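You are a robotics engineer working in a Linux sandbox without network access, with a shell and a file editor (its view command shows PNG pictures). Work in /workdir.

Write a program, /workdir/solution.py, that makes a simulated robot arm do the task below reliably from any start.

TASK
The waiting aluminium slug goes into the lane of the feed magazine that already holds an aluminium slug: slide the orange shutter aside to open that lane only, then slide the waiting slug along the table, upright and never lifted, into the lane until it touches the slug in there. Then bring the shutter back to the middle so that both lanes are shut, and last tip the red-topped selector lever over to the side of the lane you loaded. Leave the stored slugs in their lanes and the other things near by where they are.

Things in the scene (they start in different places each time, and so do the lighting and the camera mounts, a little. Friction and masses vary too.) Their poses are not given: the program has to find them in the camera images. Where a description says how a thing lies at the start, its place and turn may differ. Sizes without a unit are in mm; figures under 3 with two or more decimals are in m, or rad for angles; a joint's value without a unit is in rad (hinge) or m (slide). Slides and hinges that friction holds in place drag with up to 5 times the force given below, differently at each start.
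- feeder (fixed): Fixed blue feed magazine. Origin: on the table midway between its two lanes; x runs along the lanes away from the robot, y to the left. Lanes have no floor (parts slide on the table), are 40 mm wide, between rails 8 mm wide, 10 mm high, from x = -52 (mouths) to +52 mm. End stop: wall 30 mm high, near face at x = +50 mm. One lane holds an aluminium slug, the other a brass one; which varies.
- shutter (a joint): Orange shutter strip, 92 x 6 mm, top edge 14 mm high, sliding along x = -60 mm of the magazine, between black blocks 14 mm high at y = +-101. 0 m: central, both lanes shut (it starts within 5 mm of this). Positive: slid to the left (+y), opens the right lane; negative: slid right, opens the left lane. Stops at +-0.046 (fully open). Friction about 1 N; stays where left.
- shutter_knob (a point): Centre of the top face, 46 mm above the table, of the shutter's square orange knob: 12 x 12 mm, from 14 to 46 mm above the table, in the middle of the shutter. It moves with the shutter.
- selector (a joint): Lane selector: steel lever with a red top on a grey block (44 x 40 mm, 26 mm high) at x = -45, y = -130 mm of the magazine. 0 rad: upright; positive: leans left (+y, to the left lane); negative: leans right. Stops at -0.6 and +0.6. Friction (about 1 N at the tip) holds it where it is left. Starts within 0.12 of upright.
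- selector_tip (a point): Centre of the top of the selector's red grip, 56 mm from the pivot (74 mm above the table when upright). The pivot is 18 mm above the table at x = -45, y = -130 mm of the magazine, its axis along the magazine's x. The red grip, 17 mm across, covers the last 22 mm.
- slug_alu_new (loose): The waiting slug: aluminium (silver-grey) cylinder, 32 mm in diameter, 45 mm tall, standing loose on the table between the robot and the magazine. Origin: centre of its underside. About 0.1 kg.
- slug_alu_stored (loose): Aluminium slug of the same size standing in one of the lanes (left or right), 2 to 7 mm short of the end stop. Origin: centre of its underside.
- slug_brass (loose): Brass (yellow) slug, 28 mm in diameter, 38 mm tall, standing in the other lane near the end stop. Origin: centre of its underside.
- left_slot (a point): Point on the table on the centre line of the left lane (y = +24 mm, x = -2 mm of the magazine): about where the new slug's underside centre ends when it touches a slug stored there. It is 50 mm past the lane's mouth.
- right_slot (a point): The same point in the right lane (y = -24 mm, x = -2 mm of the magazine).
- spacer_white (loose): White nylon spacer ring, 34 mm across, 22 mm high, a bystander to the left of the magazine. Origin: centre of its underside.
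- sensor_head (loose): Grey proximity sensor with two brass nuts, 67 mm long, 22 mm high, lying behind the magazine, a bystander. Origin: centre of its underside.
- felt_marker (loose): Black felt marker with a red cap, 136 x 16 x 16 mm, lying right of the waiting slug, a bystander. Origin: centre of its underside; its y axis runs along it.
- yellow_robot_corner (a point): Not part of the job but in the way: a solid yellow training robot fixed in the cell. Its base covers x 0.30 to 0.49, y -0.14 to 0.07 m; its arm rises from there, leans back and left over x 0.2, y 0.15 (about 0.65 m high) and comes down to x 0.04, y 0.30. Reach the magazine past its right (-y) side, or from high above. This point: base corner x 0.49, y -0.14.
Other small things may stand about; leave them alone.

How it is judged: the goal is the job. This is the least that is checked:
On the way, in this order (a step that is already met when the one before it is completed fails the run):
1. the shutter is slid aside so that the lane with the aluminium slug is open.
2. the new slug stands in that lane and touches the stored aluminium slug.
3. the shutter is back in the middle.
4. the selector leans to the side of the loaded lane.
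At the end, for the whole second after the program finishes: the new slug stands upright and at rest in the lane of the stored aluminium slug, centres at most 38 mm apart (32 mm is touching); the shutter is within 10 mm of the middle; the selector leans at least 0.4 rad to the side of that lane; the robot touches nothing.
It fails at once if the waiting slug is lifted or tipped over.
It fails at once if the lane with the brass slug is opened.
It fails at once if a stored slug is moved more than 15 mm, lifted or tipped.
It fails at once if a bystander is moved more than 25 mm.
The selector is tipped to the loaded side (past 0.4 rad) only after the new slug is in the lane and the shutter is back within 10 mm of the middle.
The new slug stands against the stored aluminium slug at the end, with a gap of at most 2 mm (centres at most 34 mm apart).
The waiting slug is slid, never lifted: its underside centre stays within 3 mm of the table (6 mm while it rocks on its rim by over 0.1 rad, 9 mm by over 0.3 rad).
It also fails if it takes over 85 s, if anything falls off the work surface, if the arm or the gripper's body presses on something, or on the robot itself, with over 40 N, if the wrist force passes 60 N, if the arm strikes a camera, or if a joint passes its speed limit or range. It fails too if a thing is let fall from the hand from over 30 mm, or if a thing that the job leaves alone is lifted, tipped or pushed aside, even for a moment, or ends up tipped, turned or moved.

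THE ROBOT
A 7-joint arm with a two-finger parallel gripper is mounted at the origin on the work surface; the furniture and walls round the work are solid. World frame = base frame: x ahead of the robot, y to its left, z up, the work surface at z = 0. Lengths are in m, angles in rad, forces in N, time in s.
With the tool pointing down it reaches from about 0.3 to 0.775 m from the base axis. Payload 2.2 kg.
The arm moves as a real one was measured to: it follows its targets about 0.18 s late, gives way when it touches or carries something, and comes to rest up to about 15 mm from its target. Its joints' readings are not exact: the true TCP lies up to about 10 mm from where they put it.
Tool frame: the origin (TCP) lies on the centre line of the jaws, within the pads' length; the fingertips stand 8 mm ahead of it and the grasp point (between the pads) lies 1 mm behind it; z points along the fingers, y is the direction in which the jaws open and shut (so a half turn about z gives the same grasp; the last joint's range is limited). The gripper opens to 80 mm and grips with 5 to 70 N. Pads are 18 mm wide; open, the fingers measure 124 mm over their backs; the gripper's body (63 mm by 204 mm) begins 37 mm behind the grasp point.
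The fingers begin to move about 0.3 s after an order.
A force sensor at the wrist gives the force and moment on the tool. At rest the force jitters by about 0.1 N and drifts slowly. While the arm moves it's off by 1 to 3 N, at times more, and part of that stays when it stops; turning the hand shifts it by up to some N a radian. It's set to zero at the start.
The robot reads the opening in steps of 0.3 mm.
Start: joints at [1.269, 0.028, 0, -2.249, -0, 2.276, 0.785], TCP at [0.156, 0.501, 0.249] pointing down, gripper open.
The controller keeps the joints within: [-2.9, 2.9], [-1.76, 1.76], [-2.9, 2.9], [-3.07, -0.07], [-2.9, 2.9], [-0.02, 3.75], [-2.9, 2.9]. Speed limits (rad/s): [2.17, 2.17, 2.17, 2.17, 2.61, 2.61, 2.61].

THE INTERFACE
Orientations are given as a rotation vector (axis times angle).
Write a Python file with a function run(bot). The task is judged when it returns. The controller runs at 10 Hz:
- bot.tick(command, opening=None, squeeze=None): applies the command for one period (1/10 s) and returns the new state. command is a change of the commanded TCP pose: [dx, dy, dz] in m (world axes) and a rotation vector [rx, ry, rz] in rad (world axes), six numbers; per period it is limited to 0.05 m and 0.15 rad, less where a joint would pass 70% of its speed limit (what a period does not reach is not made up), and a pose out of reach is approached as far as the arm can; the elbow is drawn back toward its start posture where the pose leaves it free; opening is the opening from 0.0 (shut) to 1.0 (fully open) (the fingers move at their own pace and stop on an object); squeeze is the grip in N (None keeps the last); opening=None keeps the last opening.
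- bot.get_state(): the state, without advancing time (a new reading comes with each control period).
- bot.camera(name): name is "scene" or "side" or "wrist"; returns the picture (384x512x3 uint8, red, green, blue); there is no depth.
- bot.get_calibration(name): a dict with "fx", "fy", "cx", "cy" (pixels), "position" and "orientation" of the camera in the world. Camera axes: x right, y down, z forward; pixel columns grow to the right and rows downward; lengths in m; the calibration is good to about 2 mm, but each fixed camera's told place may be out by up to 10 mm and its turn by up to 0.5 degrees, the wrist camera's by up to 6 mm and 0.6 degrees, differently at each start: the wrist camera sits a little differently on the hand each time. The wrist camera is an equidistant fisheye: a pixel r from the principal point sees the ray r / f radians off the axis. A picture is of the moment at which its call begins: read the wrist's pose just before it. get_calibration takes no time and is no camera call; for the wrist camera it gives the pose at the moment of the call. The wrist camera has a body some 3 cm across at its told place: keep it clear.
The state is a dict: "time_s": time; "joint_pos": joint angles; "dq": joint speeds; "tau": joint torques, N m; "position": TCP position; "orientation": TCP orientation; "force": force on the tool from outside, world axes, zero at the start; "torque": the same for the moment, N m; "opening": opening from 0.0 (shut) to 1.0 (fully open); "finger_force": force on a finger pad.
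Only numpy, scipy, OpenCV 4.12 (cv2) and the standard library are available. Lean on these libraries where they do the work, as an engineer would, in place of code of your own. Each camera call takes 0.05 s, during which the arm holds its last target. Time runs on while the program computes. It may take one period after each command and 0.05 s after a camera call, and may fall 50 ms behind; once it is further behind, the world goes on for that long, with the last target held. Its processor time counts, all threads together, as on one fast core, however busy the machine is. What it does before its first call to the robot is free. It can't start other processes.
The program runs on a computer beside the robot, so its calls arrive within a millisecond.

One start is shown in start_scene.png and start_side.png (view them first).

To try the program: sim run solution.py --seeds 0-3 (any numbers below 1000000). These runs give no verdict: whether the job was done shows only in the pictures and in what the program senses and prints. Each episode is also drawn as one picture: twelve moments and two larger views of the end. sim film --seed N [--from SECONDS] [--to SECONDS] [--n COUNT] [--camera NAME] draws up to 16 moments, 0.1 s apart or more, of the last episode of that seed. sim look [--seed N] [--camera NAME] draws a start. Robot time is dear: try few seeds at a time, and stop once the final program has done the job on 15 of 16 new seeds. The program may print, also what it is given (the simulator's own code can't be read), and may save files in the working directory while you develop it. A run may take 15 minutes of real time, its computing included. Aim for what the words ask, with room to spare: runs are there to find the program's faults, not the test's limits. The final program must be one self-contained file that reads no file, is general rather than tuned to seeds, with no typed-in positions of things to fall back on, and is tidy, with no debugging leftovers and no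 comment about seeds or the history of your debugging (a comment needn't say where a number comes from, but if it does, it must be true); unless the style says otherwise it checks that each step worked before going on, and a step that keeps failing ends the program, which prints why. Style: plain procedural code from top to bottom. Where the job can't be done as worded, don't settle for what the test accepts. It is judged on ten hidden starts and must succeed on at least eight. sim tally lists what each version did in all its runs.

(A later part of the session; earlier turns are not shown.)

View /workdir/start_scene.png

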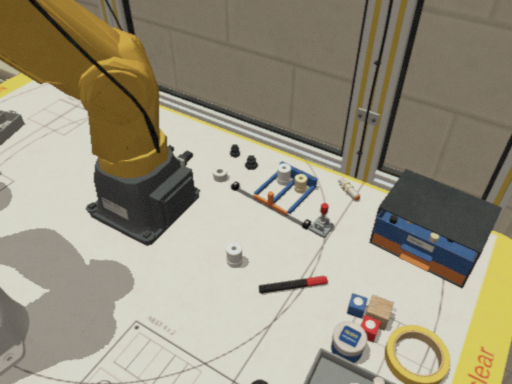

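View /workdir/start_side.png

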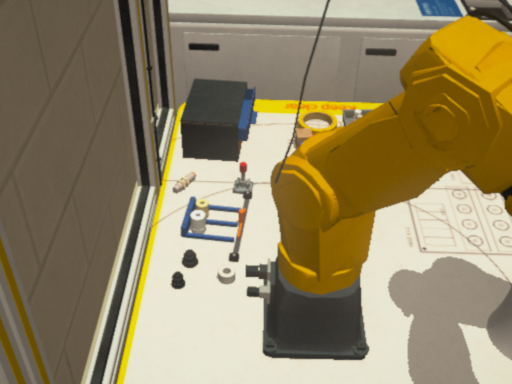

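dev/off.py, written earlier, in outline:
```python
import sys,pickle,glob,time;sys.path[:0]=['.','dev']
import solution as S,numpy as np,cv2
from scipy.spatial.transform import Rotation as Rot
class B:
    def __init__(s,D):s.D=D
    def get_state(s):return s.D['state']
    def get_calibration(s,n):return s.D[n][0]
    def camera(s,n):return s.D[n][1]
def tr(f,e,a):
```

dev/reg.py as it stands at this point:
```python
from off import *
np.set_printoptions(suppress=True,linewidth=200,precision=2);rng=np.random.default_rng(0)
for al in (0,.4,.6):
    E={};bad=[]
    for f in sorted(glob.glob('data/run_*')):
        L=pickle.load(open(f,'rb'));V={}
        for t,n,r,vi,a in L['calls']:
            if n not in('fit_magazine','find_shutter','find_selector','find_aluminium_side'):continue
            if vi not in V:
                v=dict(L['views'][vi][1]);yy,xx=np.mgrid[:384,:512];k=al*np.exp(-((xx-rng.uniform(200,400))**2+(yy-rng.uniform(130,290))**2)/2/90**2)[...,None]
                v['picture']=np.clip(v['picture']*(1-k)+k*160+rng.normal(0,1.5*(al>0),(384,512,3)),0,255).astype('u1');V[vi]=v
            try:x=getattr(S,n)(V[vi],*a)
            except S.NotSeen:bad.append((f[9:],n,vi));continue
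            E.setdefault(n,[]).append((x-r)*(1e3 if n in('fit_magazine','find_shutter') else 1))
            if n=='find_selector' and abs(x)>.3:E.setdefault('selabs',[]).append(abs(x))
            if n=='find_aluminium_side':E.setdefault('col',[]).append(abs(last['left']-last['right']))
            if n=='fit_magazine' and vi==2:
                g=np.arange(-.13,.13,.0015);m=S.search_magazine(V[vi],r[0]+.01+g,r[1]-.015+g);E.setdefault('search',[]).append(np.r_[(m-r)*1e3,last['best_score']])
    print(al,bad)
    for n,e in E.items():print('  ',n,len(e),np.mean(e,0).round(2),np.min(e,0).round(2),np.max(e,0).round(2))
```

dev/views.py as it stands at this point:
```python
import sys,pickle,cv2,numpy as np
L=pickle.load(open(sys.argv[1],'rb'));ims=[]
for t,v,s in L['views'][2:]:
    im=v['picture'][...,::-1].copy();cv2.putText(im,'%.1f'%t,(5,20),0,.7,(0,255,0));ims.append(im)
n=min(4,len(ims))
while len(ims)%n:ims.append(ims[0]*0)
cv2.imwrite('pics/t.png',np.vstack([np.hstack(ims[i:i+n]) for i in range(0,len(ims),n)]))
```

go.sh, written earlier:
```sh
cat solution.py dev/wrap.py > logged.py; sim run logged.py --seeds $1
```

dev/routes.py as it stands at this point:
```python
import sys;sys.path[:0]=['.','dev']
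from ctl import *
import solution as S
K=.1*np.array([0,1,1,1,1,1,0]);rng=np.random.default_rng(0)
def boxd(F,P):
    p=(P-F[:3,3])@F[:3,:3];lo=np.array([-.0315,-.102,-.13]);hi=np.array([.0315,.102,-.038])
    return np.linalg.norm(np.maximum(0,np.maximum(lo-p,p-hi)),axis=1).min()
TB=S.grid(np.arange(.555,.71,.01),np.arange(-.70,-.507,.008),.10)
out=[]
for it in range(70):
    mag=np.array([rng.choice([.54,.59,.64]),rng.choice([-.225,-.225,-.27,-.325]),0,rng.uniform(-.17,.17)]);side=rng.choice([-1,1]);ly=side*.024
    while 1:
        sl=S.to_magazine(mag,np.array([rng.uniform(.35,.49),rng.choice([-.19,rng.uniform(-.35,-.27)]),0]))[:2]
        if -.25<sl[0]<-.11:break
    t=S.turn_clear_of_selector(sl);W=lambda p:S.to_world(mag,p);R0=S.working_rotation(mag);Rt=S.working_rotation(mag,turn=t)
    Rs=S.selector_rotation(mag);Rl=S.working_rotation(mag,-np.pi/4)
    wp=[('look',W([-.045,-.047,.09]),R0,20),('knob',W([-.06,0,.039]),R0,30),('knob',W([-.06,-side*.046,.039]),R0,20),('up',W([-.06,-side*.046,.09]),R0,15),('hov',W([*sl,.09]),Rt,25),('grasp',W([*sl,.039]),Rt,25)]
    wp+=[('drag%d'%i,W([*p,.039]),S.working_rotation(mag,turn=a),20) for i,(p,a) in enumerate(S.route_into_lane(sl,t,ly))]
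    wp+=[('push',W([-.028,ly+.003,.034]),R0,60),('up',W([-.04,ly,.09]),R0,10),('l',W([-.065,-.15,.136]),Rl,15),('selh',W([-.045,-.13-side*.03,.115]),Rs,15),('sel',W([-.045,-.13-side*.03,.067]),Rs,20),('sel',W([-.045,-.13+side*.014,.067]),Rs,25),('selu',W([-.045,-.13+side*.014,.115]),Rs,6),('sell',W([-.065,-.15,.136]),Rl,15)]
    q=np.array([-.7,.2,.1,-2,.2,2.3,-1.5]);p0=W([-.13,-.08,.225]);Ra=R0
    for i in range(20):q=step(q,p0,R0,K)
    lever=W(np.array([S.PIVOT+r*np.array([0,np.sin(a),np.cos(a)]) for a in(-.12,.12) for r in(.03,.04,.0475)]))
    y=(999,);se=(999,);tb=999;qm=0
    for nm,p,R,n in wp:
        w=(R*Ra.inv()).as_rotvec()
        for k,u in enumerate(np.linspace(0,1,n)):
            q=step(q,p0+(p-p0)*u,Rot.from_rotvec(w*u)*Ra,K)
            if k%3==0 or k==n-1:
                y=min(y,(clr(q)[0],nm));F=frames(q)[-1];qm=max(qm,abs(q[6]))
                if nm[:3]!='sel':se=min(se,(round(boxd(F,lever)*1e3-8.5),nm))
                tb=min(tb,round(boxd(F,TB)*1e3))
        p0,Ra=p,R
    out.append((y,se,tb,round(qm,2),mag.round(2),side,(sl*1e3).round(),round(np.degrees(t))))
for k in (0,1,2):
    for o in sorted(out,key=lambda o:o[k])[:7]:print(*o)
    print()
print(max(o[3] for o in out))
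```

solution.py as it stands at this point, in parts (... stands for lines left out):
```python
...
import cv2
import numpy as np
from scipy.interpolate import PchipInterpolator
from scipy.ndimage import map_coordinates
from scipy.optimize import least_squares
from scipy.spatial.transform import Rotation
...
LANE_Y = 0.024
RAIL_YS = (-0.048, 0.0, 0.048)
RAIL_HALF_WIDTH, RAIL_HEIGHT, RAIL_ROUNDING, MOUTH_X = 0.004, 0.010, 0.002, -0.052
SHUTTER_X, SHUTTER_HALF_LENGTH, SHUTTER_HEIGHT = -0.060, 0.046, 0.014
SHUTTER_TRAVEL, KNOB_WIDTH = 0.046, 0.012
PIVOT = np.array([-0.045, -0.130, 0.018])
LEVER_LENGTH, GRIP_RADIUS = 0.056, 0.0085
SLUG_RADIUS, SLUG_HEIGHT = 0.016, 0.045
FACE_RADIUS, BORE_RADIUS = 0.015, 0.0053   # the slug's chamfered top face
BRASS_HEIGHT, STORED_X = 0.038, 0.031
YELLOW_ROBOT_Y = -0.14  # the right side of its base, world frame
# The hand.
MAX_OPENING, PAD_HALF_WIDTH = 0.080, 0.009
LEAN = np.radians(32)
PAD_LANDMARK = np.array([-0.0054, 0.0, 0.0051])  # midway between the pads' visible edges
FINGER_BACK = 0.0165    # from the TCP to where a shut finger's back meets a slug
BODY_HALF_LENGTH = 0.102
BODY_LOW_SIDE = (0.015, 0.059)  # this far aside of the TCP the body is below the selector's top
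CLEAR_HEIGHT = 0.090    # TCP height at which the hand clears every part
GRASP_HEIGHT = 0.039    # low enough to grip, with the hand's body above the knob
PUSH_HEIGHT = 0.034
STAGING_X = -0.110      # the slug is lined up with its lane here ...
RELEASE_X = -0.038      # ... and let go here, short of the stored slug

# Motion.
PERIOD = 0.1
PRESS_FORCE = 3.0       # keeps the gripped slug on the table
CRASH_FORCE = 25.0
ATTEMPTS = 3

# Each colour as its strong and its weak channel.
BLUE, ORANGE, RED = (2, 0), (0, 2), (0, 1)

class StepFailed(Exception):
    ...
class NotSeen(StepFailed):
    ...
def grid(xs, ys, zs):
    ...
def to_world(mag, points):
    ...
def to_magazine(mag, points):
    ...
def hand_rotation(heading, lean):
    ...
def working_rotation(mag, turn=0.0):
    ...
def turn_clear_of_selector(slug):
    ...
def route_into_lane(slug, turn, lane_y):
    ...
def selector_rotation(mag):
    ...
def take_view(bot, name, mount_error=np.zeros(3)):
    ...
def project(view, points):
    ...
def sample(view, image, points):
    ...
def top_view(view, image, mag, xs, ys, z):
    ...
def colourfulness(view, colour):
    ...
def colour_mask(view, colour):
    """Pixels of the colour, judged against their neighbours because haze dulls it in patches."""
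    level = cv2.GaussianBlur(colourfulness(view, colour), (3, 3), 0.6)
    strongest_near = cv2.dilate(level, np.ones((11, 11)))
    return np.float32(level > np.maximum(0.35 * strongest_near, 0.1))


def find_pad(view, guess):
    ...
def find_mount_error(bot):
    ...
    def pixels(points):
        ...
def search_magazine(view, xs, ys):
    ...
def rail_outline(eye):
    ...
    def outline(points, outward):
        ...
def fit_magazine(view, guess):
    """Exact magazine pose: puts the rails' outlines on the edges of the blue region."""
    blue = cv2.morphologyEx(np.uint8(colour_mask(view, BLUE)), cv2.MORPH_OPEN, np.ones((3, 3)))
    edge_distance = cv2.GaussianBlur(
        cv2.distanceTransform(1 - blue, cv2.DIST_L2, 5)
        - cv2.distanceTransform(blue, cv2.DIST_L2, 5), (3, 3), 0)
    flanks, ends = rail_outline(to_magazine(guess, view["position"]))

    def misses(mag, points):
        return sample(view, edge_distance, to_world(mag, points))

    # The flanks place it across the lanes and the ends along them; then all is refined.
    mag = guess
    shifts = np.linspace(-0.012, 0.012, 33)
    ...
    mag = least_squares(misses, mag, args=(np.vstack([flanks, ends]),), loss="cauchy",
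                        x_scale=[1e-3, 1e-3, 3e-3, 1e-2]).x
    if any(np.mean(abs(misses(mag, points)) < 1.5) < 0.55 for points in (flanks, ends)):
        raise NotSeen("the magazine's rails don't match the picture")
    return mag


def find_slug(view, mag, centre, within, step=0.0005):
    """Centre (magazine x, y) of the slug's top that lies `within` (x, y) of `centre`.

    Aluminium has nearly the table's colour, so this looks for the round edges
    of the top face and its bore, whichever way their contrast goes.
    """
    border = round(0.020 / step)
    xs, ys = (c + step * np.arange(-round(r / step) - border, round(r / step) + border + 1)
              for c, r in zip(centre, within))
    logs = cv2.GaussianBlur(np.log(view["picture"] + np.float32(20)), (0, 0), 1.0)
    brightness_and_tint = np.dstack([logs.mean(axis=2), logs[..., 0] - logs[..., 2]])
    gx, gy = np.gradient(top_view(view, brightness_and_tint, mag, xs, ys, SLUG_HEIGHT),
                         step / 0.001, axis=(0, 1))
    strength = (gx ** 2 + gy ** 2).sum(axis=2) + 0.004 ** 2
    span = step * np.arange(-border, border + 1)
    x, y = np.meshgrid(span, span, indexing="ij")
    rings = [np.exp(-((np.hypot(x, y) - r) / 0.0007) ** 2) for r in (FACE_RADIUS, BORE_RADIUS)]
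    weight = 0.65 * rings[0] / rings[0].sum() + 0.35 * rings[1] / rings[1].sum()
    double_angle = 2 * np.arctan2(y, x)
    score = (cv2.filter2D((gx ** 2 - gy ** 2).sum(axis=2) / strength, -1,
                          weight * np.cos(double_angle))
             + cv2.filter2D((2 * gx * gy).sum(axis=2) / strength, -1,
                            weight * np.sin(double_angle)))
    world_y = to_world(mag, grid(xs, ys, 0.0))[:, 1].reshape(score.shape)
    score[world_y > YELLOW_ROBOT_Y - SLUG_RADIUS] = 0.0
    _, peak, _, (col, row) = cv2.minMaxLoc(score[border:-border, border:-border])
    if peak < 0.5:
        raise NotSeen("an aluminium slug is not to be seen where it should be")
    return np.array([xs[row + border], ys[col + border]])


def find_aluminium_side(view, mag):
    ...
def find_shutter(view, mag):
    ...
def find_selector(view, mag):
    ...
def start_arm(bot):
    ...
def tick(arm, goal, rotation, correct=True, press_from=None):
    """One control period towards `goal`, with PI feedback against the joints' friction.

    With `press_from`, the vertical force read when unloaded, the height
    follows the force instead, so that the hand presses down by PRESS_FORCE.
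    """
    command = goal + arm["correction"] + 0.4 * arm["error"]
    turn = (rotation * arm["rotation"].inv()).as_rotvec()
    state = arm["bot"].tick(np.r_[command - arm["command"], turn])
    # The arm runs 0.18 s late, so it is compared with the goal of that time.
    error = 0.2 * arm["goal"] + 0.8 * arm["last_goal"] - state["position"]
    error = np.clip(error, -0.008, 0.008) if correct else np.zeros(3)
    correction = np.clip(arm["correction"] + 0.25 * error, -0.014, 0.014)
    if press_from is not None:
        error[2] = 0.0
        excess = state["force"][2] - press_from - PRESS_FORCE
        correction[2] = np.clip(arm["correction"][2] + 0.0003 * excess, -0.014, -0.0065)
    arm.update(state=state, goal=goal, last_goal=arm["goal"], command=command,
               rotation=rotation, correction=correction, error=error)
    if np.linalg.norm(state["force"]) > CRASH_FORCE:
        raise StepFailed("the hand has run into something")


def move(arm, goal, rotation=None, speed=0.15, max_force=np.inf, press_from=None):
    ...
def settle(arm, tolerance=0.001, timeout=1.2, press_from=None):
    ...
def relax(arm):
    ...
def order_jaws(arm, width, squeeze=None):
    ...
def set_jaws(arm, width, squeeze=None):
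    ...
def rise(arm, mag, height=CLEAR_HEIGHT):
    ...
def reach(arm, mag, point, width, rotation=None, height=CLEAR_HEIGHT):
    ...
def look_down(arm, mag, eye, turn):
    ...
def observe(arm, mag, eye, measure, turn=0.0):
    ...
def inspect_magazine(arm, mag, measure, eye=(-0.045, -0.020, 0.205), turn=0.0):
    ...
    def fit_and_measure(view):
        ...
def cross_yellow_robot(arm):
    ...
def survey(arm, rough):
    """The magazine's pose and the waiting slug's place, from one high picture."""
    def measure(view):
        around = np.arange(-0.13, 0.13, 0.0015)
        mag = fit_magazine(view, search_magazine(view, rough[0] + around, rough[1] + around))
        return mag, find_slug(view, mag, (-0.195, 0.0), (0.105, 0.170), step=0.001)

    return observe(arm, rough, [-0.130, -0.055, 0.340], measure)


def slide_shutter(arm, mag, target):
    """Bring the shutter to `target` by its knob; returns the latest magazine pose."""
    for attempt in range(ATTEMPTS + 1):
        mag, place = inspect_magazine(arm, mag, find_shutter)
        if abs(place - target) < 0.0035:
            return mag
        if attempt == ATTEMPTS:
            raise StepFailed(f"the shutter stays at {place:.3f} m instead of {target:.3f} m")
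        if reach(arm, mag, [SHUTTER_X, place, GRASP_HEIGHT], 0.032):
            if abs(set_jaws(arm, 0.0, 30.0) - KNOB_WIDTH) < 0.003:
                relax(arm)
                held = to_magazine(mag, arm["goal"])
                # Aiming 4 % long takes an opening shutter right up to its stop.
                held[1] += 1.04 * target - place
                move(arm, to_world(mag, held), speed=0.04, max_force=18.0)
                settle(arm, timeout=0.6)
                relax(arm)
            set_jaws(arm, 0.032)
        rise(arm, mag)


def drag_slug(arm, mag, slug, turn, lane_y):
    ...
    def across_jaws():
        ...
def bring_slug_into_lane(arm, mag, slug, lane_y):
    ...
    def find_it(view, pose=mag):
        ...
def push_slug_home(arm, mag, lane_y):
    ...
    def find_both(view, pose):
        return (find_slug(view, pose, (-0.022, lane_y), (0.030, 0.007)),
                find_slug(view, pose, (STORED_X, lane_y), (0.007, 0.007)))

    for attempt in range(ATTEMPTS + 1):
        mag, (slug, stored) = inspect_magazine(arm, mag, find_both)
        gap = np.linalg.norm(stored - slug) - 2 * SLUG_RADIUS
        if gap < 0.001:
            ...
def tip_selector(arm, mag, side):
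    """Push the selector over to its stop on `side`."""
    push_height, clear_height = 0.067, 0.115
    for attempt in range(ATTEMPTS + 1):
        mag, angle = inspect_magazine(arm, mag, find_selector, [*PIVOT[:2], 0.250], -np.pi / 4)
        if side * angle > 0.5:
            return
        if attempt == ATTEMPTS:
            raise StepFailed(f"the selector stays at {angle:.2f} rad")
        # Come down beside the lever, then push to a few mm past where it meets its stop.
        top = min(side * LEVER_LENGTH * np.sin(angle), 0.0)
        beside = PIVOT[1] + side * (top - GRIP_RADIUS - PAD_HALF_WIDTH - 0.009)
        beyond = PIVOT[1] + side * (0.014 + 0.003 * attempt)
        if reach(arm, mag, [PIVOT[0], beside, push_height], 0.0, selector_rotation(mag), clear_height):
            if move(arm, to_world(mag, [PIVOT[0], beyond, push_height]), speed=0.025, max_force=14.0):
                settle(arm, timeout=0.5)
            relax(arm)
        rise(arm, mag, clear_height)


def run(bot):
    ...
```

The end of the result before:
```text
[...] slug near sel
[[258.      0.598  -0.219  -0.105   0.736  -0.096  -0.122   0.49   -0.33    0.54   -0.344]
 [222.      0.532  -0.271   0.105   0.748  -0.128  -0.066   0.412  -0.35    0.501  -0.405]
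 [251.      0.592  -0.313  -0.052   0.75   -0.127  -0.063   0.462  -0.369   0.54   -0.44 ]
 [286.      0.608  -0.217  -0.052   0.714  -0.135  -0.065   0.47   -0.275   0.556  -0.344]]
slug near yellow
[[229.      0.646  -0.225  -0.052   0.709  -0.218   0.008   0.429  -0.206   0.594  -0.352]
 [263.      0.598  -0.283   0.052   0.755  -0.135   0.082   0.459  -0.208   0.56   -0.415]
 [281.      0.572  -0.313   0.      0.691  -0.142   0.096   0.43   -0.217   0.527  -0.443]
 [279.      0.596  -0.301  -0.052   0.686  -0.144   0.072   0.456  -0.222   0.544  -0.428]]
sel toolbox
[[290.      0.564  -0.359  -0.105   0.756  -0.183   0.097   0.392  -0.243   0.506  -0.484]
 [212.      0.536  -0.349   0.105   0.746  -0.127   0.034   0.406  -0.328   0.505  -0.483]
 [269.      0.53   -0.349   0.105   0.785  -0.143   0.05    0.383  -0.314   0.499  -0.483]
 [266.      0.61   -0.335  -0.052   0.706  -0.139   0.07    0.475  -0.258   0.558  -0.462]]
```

```bash
cd /workdir; cat > dev/o12.py <<'E'
from off import *
np.set_printoptions(suppress=True,linewidth=200,precision=1);o=[]
for f,k in (('117371',6),('93832',5),('110711',4)):
    L=pickle.load(open('data/run_%s.pkl'%f,'rb'));c=[c for c in L['calls'] if c[1]=='fit_magazine' and c[3]==k][0];v=L['views'][k][1]
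    try:S.fit_magazine(v,*c[4])
    except S.NotSeen:pass
    m,fl,en,mi=last['mag'],last['flanks'],last['ends'],last['misses'];print(np.median(mi(m,fl).reshape(6,-1),1),mi(m,en))
    im=cv2.resize(v['picture'][...,::-1],None,fx=3,fy=3,interpolation=0)
    mk=cv2.resize(S.colour_mask(v,S.BLUE).astype('u1'),None,fx=3,fy=3,interpolation=0);cv2.drawContours(im,cv2.findContours(mk,1,1)[0],-1,(0,255,255))
    o.append(im[350:1000,650:1300])
b=np.hstack([cv2.resize(cv2.imread('data/s/%d.png'%i)[130:330,180:380],(650,650),interpolation=2) for i in (258,249,290)])
cv2.imwrite('pics/t.png',np.vstack([np.hstack(o),b]))
E
python3 dev/o12.py
```

View /workdir/pics/t.png

```text
[0.4 2.3 1.4 0.4 2.5 0.3] [-0.1 -0.1 -0.   0.   0.1  0.2  0.2  0.3  0.2 -0.1 -0.2 -0.2 -0.1 -0.1 -0.1 -0. ]
[0.6 2.3 1.4 0.4 2.4 0.6] [-0.1 -0.1 -0.1 -0.   0.   0.1  0.2  0.5  1.2  0.8  0.3 -0.1 -0.4 -0.4 -0.4 -0.4]
[0.7 2.1 1.4 0.4 2.7 0.4] [ 0.   0.   0.  -0.  -0.  -0.  -0.   0.1  1.   0.4  0.1 -0.1 -0.1 -0.2 -0.2 -0.2]
```

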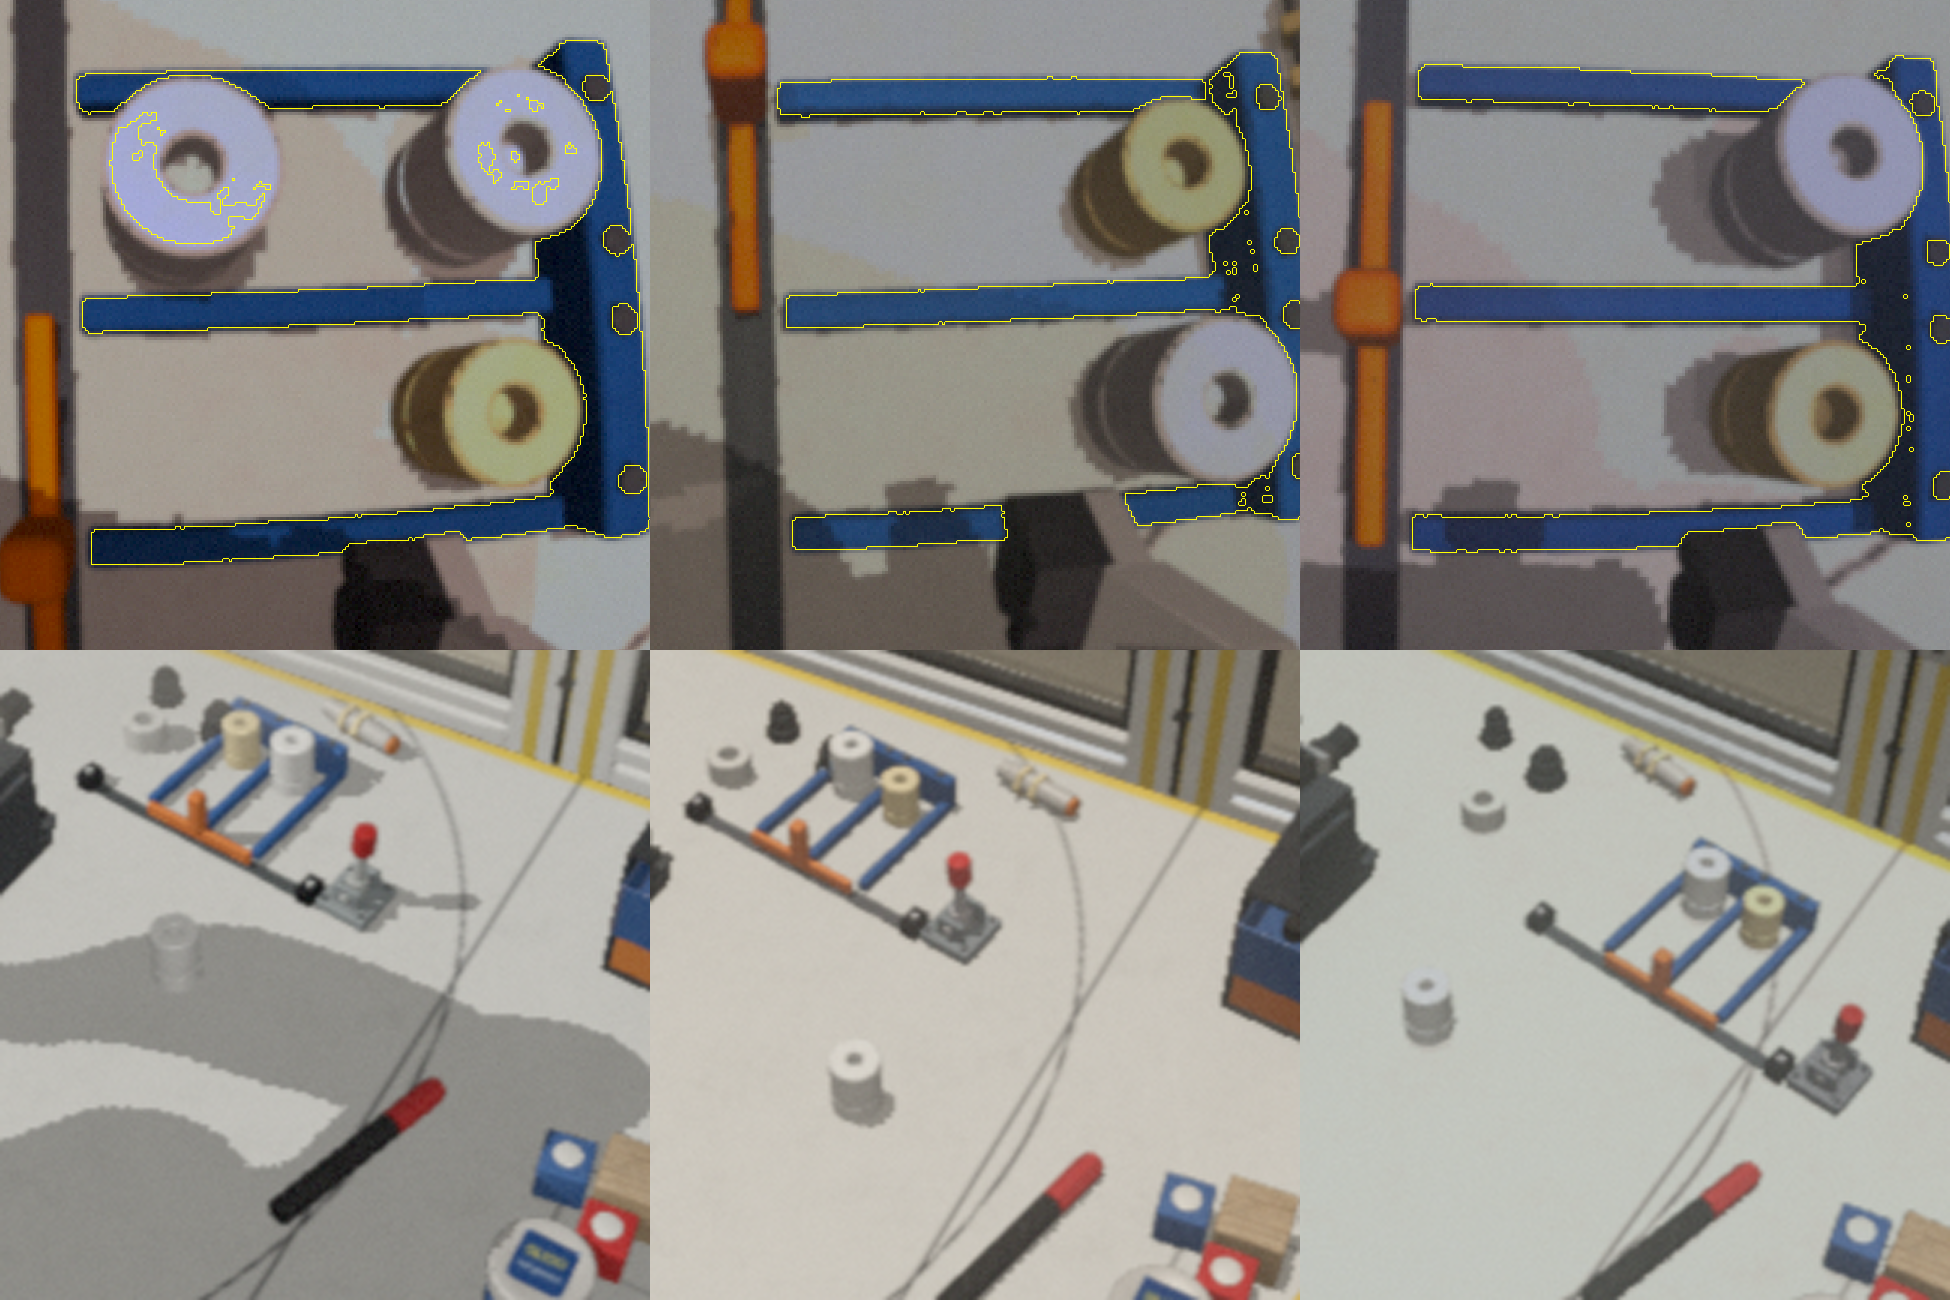

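```bash
cd /workdir; python3 - <<'E'
s=open('solution.py').read()
def rep(a,b,n=1):
    global s
    assert s.count(a)==n,(a,s.count(a))
    s=s.replace(a,b)
rep("np.maximum(0.35 * strongest_near, 0.1)","np.maximum(0.25 * strongest_near, 0.11)")
a=s.index("    def misses(");b=s.index("def find_slug")
s=s[:a]+'''    def misses(pose, points):
        # pose[4] is how many pixels blur has shrunk the blue region.
        return sample(view, edge_distance, to_world(pose, points)) - pose[4]

    # The flanks place it across the lanes and the ends along them; then all is refined.
    pose = np.r_[guess, 0.5]
    shifts = np.linspace(-0.012, 0.012, 33)
    for points, offsets in ((flanks, grid(0.0, shifts, 0.0)), (ends, grid(shifts, 0.0, 0.0))):
        pose = min((np.r_[origin, pose[3:]] for origin in to_world(pose, offsets)),
                   key=lambda trial: np.minimum(abs(misses(trial, points)), 4).sum())
    pose = least_squares(misses, pose, args=(np.vstack([flanks, ends]),), loss="cauchy",
                         x_scale=[1e-3, 1e-3, 3e-3, 1e-2, 1.0]).x
    fits = all(np.mean(abs(misses(pose, points)) < 1.5) > 0.55 for points in (flanks, ends))
    if not fits or abs(pose[4]) > 2.5:
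        raise NotSeen("the magazine's rails don't match the picture")
    return pose[:4]


'''+s[b:]
rep("(0.105, 0.170), step","(0.105, 0.210), step")
rep('''    return observe(arm, rough, [-0.130, -0.055, 0.340], measure)''','''    # From this far right of the yellow robot the table beside it is in full view.
    eye_y = YELLOW_ROBOT_Y - 0.21 - rough[1]
    return observe(arm, rough, [-0.130, eye_y, 0.340], measure)''')
open('solution.py','w').write(s)
E
python3 dev/reg.py | cut -c1-400; sed -i 's/rng.choice(\[.54,.59,.64\]),rng.choice(\[-.225,-.225,-.27,-.325\])/*[(.51,-.27),(.5,-.35),(.56,-.36),(.6,-.207),(.55,-.22),(.646,-.22),(.61,-.335)][it%7]/' dev/routes.py; python3 dev/routes.py | awk 'NR%8<4'
```

```text
0 []
   fit_magazine 111 [-0.34 -0.01  0.6   0.85] [-0.87 -1.17 -0.47 -5.39] [0.23 0.27 4.91 6.06]
   search 12 [ 0.13  0.5  -0.69 -0.02  0.74] [  0.     0.5   -2.38 -16.86   0.69] [ 1.5   0.5   2.46 20.94  0.78]
   find_aluminium_side 12 0.0 0 0
   col 12 0.19 0.12 0.22
   find_shutter 48 0.01 -0.38 0.38
   find_selector 24 0.01 -0.11 0.09
   selabs 12 0.59 0.56 0.64
0.4 [('110711.pkl', 'fit_magazine', 5)]
   fit_magazine 110 [-0.42  0.05  0.9   0.91] [-1.4  -1.19 -0.14 -7.63] [0.24 0.48 4.9  7.18]
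   search 12 [ 0.25  0.5  -0.69 -0.02  0.7 ] [  0.     0.5   -2.38 -16.86   0.65] [ 1.5   0.5   2.46 20.94  0.75]
   find_aluminium_side 12 0.0 0 0
   col 12 0.15 0.09 0.2
   find_shutter 48 0.02 -0.5 0.25
   find_selector 24 0.01 -0.11 0.09
   selabs 12 0.6 0.56 0.64
0.6 [('110711.pkl', 'fit_magazine', 3), ('110711.pkl', 'fit_magazine', 5), ('110711.pkl', 'fit_magazine', 8), ('110711.pkl', 'fit_magazine', 9), ('110711.pkl', 'fit_magazine', 10), ('110711.pkl', 'fit_magazine', 11), ('86899.pkl', 'fit_magazine', 2), ('86899.pkl', 'find_selector', 10), ('93832.pkl', 'fit_magazine', 3), ('93832.pkl', 'fit_magazine', 5), ('93832.pkl', 'fit_magazine', 9), ('95989.pkl
   fit_magazine 99 [-0.46  0.1   1.11  1.2 ] [-1.27 -1.08 -0.78 -9.25] [ 0.25  1.02  5.2  23.55]
   search 10 [ 0.3   0.5  -0.72  1.01  0.68] [  0.     0.5   -2.38 -16.73   0.65] [ 1.5   0.5   2.46 20.94  0.72]
   find_aluminium_side 12 0.0 0 0
   col 12 0.14 0.06 0.2
   find_shutter 48 0.03 -0.5 0.5
   find_selector 23 0.01 -0.1 0.08
   selabs 11 0.6 0.56 0.64
(10, 'push') (31, 'drag0') 61 1.83 [ 0.65 -0.22  0.    0.15] -1 [-183.   59.] 0
(16, 'push') (31, 'drag0') 60 1.81 [ 0.65 -0.22  0.    0.09] -1 [-211.   50.] 0
(22, 'drag0') (31, 'drag0') 66 1.89 [ 0.51 -0.27  0.   -0.  ] -1 [-139.   79.] 0

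(46, 'push') (12, 'drag0') 69 1.84 [ 0.6  -0.21  0.   -0.01] 1 [-128.  -88.] -35
(25, 'drag2') (13, 'drag0') 91 1.88 [ 0.55 -0.22  0.   -0.17] 1 [-134. -139.] -5
(24, 'grasp') (13, 'knob') 59 1.96 [ 0.51 -0.27  0.    0.05] 1 [-150.   87.] 0

(26, 'drag0') (31, 'drag0') 0 1.85 [ 0.61 -0.34  0.    0.16] -1 [-165.  173.] 0
(26, 'drag0') (13, 'knob') 0 1.83 [ 0.61 -0.34  0.    0.1 ] 1 [-177.  164.] 0
(45, 'push') (31, 'drag0') 4 1.81 [ 0.61 -0.34  0.    0.08] -1 [-159.    5.] 0

2.0
```

```bash
cd /workdir; sed -i 's/push_height, clear_height = 0.067, 0.115/push_height, clear_height = 0.070, 0.115/; s/(0.014 + 0.003 \* attempt)/(0.016 + 0.003 * attempt)/' solution.py; for s in 249 222 229 266 230 258; do sh go.sh $s | grep -v -e drawn -e '^1 run' -e printed; done; python3 dev/stats.py 6
```

```text
seed 249: ran (67.11 s, 0.11 s of it while the program computed)
  peaks (forces smoothed over 0.04 s; joint_speed as a share of its limit): {'wrist_N': 10.49, 'joint_speed': 0.5}
    0 mount_error [ 4.7  1.4 -1.2]; 9 slug [-203. -160.]; 11 aluminium_side 1.0; 12 shutter 0.9; 15 jaws 11.9; 18 jaws 31.9; 20 shutter -46.1; 22 slug [-196.  -165.5]; 25 jaws 31.0; 26 drag_slug [-37.8  24.3]; 34 jaws 50.1; 37 slug [-35.8  23.3]; 38 slug [-35.5  23. ]; 38 slug [30. 25.]; 47 slug [ 0. 25.]; 47 slug [32. 25.]; 47 shutter -46.1; 50 jaws 11.9; 52 jaws 31.9; 55 shutter -1.2; 57 selector 0.05; 66 selector 0.57; done: left lane loaded
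    data/run_92798.pkl
seed 222: ran (64.7 s, 0.1 s of it while the program computed)
  peaks (forces smoothed over 0.04 s; joint_speed as a share of its limit): {'wrist_N': 9.65, 'joint_speed': 0.51}
    0 mount_error [ 2.8 -4.   3.5]; 9 slug [-126.  -64.]; 11 aluminium_side 1.0; 11 shutter -1.6; 14 jaws 11.9; 16 jaws 31.9; 19 shutter -46.0; 20 slug [-125.  -67.]; 23 jaws 31.0; 24 drag_slug [-37.9  24. ]; 31 jaws 50.1; 34 slug [-35.4  23. ]; 34 slug [-35.5  22.5]; 34 slug [30.  23.5]; 43 slug [ 0.5 25. ]; 43 slug [32.5 23.5]; 43 shutter -46.0; 46 jaws 11.9; 49 jaws 31.9; 52 shutter -0.6; 54 selector -0.04; 63 selector 0.58; done: left lane loaded
    data/run_110854.pkl
seed 229: ran (63.64 s, 0.14 s of it while the program computed)
  peaks (forces smoothed over 0.04 s; joint_speed as a share of its limit): {'wrist_N': 11.67, 'joint_speed': 0.49}
    0 mount_error [ 3.  -4.6 -0.8]; 9 slug [-216.    7.]; 11 aluminium_side 1.0; 11 shutter 1.5; 14 jaws 11.9; 17 jaws 31.9; 19 shutter -46.0; 21 slug [-217.    -0.5]; 24 jaws 31.0; 25 drag_slug [-37.7  24.1]; 30 jaws 50.1; 34 slug [-34.2  23.1]; 34 slug [-34.  23.]; 34 slug [29.  23.5]; 43 slug [ 0. 25.]; 43 slug [32.5 24. ]; 43 shutter -46.0; 46 jaws 11.9; 48 jaws 31.9; 52 shutter -1.6; 53 selector -0.02; 62 selector 0.58; done: left lane loaded
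    data/run_114190.pkl
seed 266: ran (62.61 s, 0.11 s of it while the program computed)
  peaks (forces smoothed over 0.04 s; joint_speed as a share of its limit): {'wrist_N': 8.81, 'joint_speed': 0.51}
    0 mount_error [-3.1 -0.9 -1.5]; 9 slug [-138.   66.]; 11 aluminium_side 1.0; 11 shutter -4.4; 14 jaws 11.9; 16 jaws 31.9; 19 shutter -46.0; 20 slug [-140.    63.5]; 24 jaws 31.0; 24 drag_slug [-37.8  23.5]; 28 jaws 50.1; 32 slug [-35.3  22. ]; 32 slug [-35.   22.5]; 32 slug [27.  23.5]; 41 slug [-2.  24.5]; 41 slug [30. 24.]; 41 shutter -46.0; 44 jaws 11.9; 47 jaws 31.9; 50 shutter -1.2; 51 selector 0.09; 61 selector 0.58; done: left lane loaded
    data/run_86859.pkl
seed 230: ran (59.81 s, 0.11 s of it while the program computed)
  peaks (forces smoothed over 0.04 s; joint_speed as a share of its limit): {'wrist_N': 11.11, 'joint_speed': 0.5}
    0 mount_error [3.6 1.9 3.4]; 9 slug [-117.  -17.]; 11 aluminium_side -1.0; 11 shutter 3.1; 14 jaws 11.9; 17 jaws 31.9; 20 shutter 46.0; 21 slug [-117.  -20.]; 24 jaws 31.0; 24 drag_slug [-38.4 -24.5]; 28 jaws 50.1; 31 slug [-37.4 -25. ]; 31 slug [-37.5 -25. ]; 31 slug [ 28. -22.]; 40 slug [ -2.5 -22.5]; 40 slug [ 29.5 -22. ]; 40 shutter 45.9; 43 jaws 11.9; 45 jaws 31.9; 48 shutter 0.1; 49 selector -0.07; 59 selector -0.6; done: right lane loaded
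    data/run_121951.pkl
seed 258: ran (65.91 s, 0.11 s of it while the program computed)
  peaks (forces smoothed over 0.04 s; joint_speed as a share of its limit): {'wrist_N': 13.35, 'joint_speed': 0.5}
    0 mount_error [-0.8 -2.6  0. ]; 9 slug [-173.  -68.]; 11 aluminium_side -1.0; 12 shutter -3.0; 15 jaws 11.9; 18 jaws 31.9; 21 shutter 46.0; 22 slug [-170.   -73.5]; 27 jaws 31.0; 28 drag_slug [-38.  -24.2]; 34 jaws 50.1; 36 slug [-37.  -24.7]; 37 slug [-37.  -24.5]; 37 slug [ 28.5 -21.5]; 45 slug [ -2. -22.]; 45 slug [ 30.  -21.5]; 45 shutter 45.6; 48 jaws 11.9; 51 jaws 31.9; 54 shutter 1.1; 55 selector -0.09; 65 selector -0.58; done: right lane loaded
    data/run_124947.pkl
data/run_92798.pkl mag [ 0.6   -0.211  0.001 -0.162] T 65.8 yellow clr 31 at 31.3 Fmax 8.9 at 62.8
   descent err [6.2 2.1] Fdesc 0.8 zmin 28.8 | drag z -0.3 1.2 Fz 0.2 7.1 Fxy 2.0 yerr 1.8
   peaks [0.77, 0.97, 0.94, 0.94, 0.94, 0.94, 0.93] sel [(0.05, 1.0), (0.57, 1.0)] col -0.2
data/run_110854.pkl mag [ 0.533 -0.273  0.002  0.066] T 63.4 yellow clr 76 at 8.0 Fmax 8.4 at 25.4
   descent err [3.9 3.7] Fdesc 1.3 zmin 28.6 | drag z -0.5 0.6 Fz 0.8 8.0 Fxy 2.5 yerr 0.4
   peaks [0.97, 0.96, 0.94, 0.94, 0.96, 0.95, 0.93] sel [(-0.04, 1.0), (0.58, 1.0)] col -0.21
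data/run_114190.pkl mag [ 0.647 -0.226  0.003 -0.096] T 62.3 yellow clr 39 at 39.3 Fmax 7.2 at 47.4
   descent err [5.7 2.5] Fdesc 1.0 zmin 29.6 | drag z -0.1 2.0 Fz 2.1 4.2 Fxy 1.5 yerr 1.2
   peaks [0.97, 0.87, 0.87, 0.87, 0.95, 0.92, 0.93] sel [(-0.02, 1.0), (0.58, 1.0)] col -0.2
data/run_86859.pkl mag [ 0.609 -0.335  0.003 -0.106] T 61.3 yellow clr 63 at 7.8 Fmax 7.1 at 45.6
   descent err [5.5 3. ] Fdesc 0.9 zmin 29.4 | drag z -0.1 1.4 Fz 1.8 4.0 Fxy 1.3 yerr 0.6
   peaks [0.88, 0.96, 0.91, 0.9, 0.86, 0.86, 0.85] sel [(0.09, 1.0), (0.58, 1.0)] col -0.2
data/run_121951.pkl mag [ 0.503 -0.308  0.002  0.108] T 58.5 yellow clr 81 at 8.1 Fmax 11.4 at 55.3
   descent err [4.  4.3] Fdesc 0.8 zmin 28.9 | drag z -0.1 0.8 Fz 1.8 3.7 Fxy 1.7 yerr 0.5
   peaks [0.88, 0.97, 0.94, 0.95, 0.95, 0.94, 0.91] sel [(-0.07, 1.0), (-0.6, 1.0)] col 0.19
data/run_124947.pkl mag [ 0.598 -0.221  0.001 -0.145] T 64.6 yellow clr 42 at 17.2 Fmax 9.5 at 17.4
   descent err [6.2 2.5] Fdesc 0.8 zmin 28.8 | drag z -0.4 1.3 Fz -0.3 7.0 Fxy 2.1 yerr 0.4
   peaks [0.97, 0.96, 0.96, 0.96, 0.97, 0.97, 0.96] sel [(-0.09, 1.0), (-0.58, 1.0)] col 0.2
```

```bash
cd /workdir; python3 - <<'E'
s=open('solution.py').read()
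def rep(a,b,n=1):
    global s
    assert s.count(a)==n,(a,s.count(a))
    s=s.replace(a,b)
rep("PRESS_FORCE = 3.0","PRESS_FORCE = 3.5")
rep("-0.014, -0.0065)","-0.014, -0.008)")
rep('''        if abs(place - target) < 0.0035:
''','''        if abs(place - target) < 0.0035:
            print(f"shutter at {place * 1000:+.1f} mm")
''')
rep('''        if gap < 0.001:
''','''        if gap < 0.001:
            print(f"slug against the stored one (measured gap {gap * 1000:.1f} mm)")
''')
rep('''        if side * angle > 0.5:
''','''        if side * angle > 0.5:
            print(f"selector at {angle:+.2f} rad")
''')
rep('''        if reach(arm, mag, [PIVOT[0], beside, push_height], 0.0, selector_rotation(mag), clear_height):
            if move(arm, to_world(mag, [PIVOT[0], beyond, push_height]), speed=0.025, max_force=14.0):
''','''        rotation = selector_rotation(mag)
        if reach(arm, mag, [PIVOT[0], beside, push_height], 0.0, rotation, clear_height):
            end = to_world(mag, [PIVOT[0], beyond, push_height])
            if move(arm, end, speed=0.025, max_force=14.0):
''')
rep("# TCP height at which the hand clears every part","# TCP height at which the hand clears the slugs and the knob")
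open('solution.py','w').write(s)
E
sed 's/if gap < 0.001:/if gap < 0.001 and attempt > 1:/' solution.py | cat - dev/wrap.py > logged.py; sim run logged.py --seeds 7; python3 dev/stats.py 1; python3 dev/views.py data/run_119801.pkl; awk 'length>100' solution.py
```

View /workdir/pics/t.png

```text
seed 7: ran (71.1 s, 0.15 s of it while the program computed)
  peaks (forces smoothed over 0.04 s; joint_speed as a share of its limit): {'wrist_N': 11.57, 'joint_speed': 0.51}
  printed:
    0 mount_error [-0.7  0.7  2.3]; 9 slug [-140.  -70.]; 11 aluminium_side -1.0; 11 shutter 0.3; 14 jaws 11.9; 16 jaws 31.9; 20 shutter 45.4; shutter at +45.4 mm
    21 slug [-138.5  -73. ]; 24 jaws 31.0; 25 drag_slug [-38.1 -24.4]; 31 jaws 50.1; 34 slug [-36.6 -24.4]; 34 slug [-37.  -24.5]; 34 slug [ 30.5 -23. ]; 43 slug [  0. -21.]; 43 slug [ 31.5 -23. ]; 51 slug [  1.5 -21. ]; 51 slug [ 33.5 -23. ]; slug against the stored one (measured gap 0.1 mm)
    51 shutter 45.4; 54 jaws 11.9; 56 jaws 31.9; 59 shutter 0.9; shutter at +0.9 mm
    61 selector 0.0; 70 selector -0.6; selector at -0.60 rad
    done: right lane loaded
    data/run_119801.pkl
seed 7 drawn, picture: /workdir/pics/film_41_7.png
1 run
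data/run_119801.pkl mag [ 0.548 -0.293  0.001 -0.104] T 69.8 yellow clr 79 at 8.1 Fmax 11.3 at 65.6
   descent err [5.3 3.4] Fdesc 0.7 zmin 28.7 | drag z -0.4 1.1 Fz 1.3 8.5 Fxy 2.4 yerr 0.5
   peaks [0.88, 0.94, 0.95, 0.96, 0.93, 0.91, 0.9, 0.89, 0.89] sel [(0.0, 1.0), (-0.6, 1.0)] col 0.21
```

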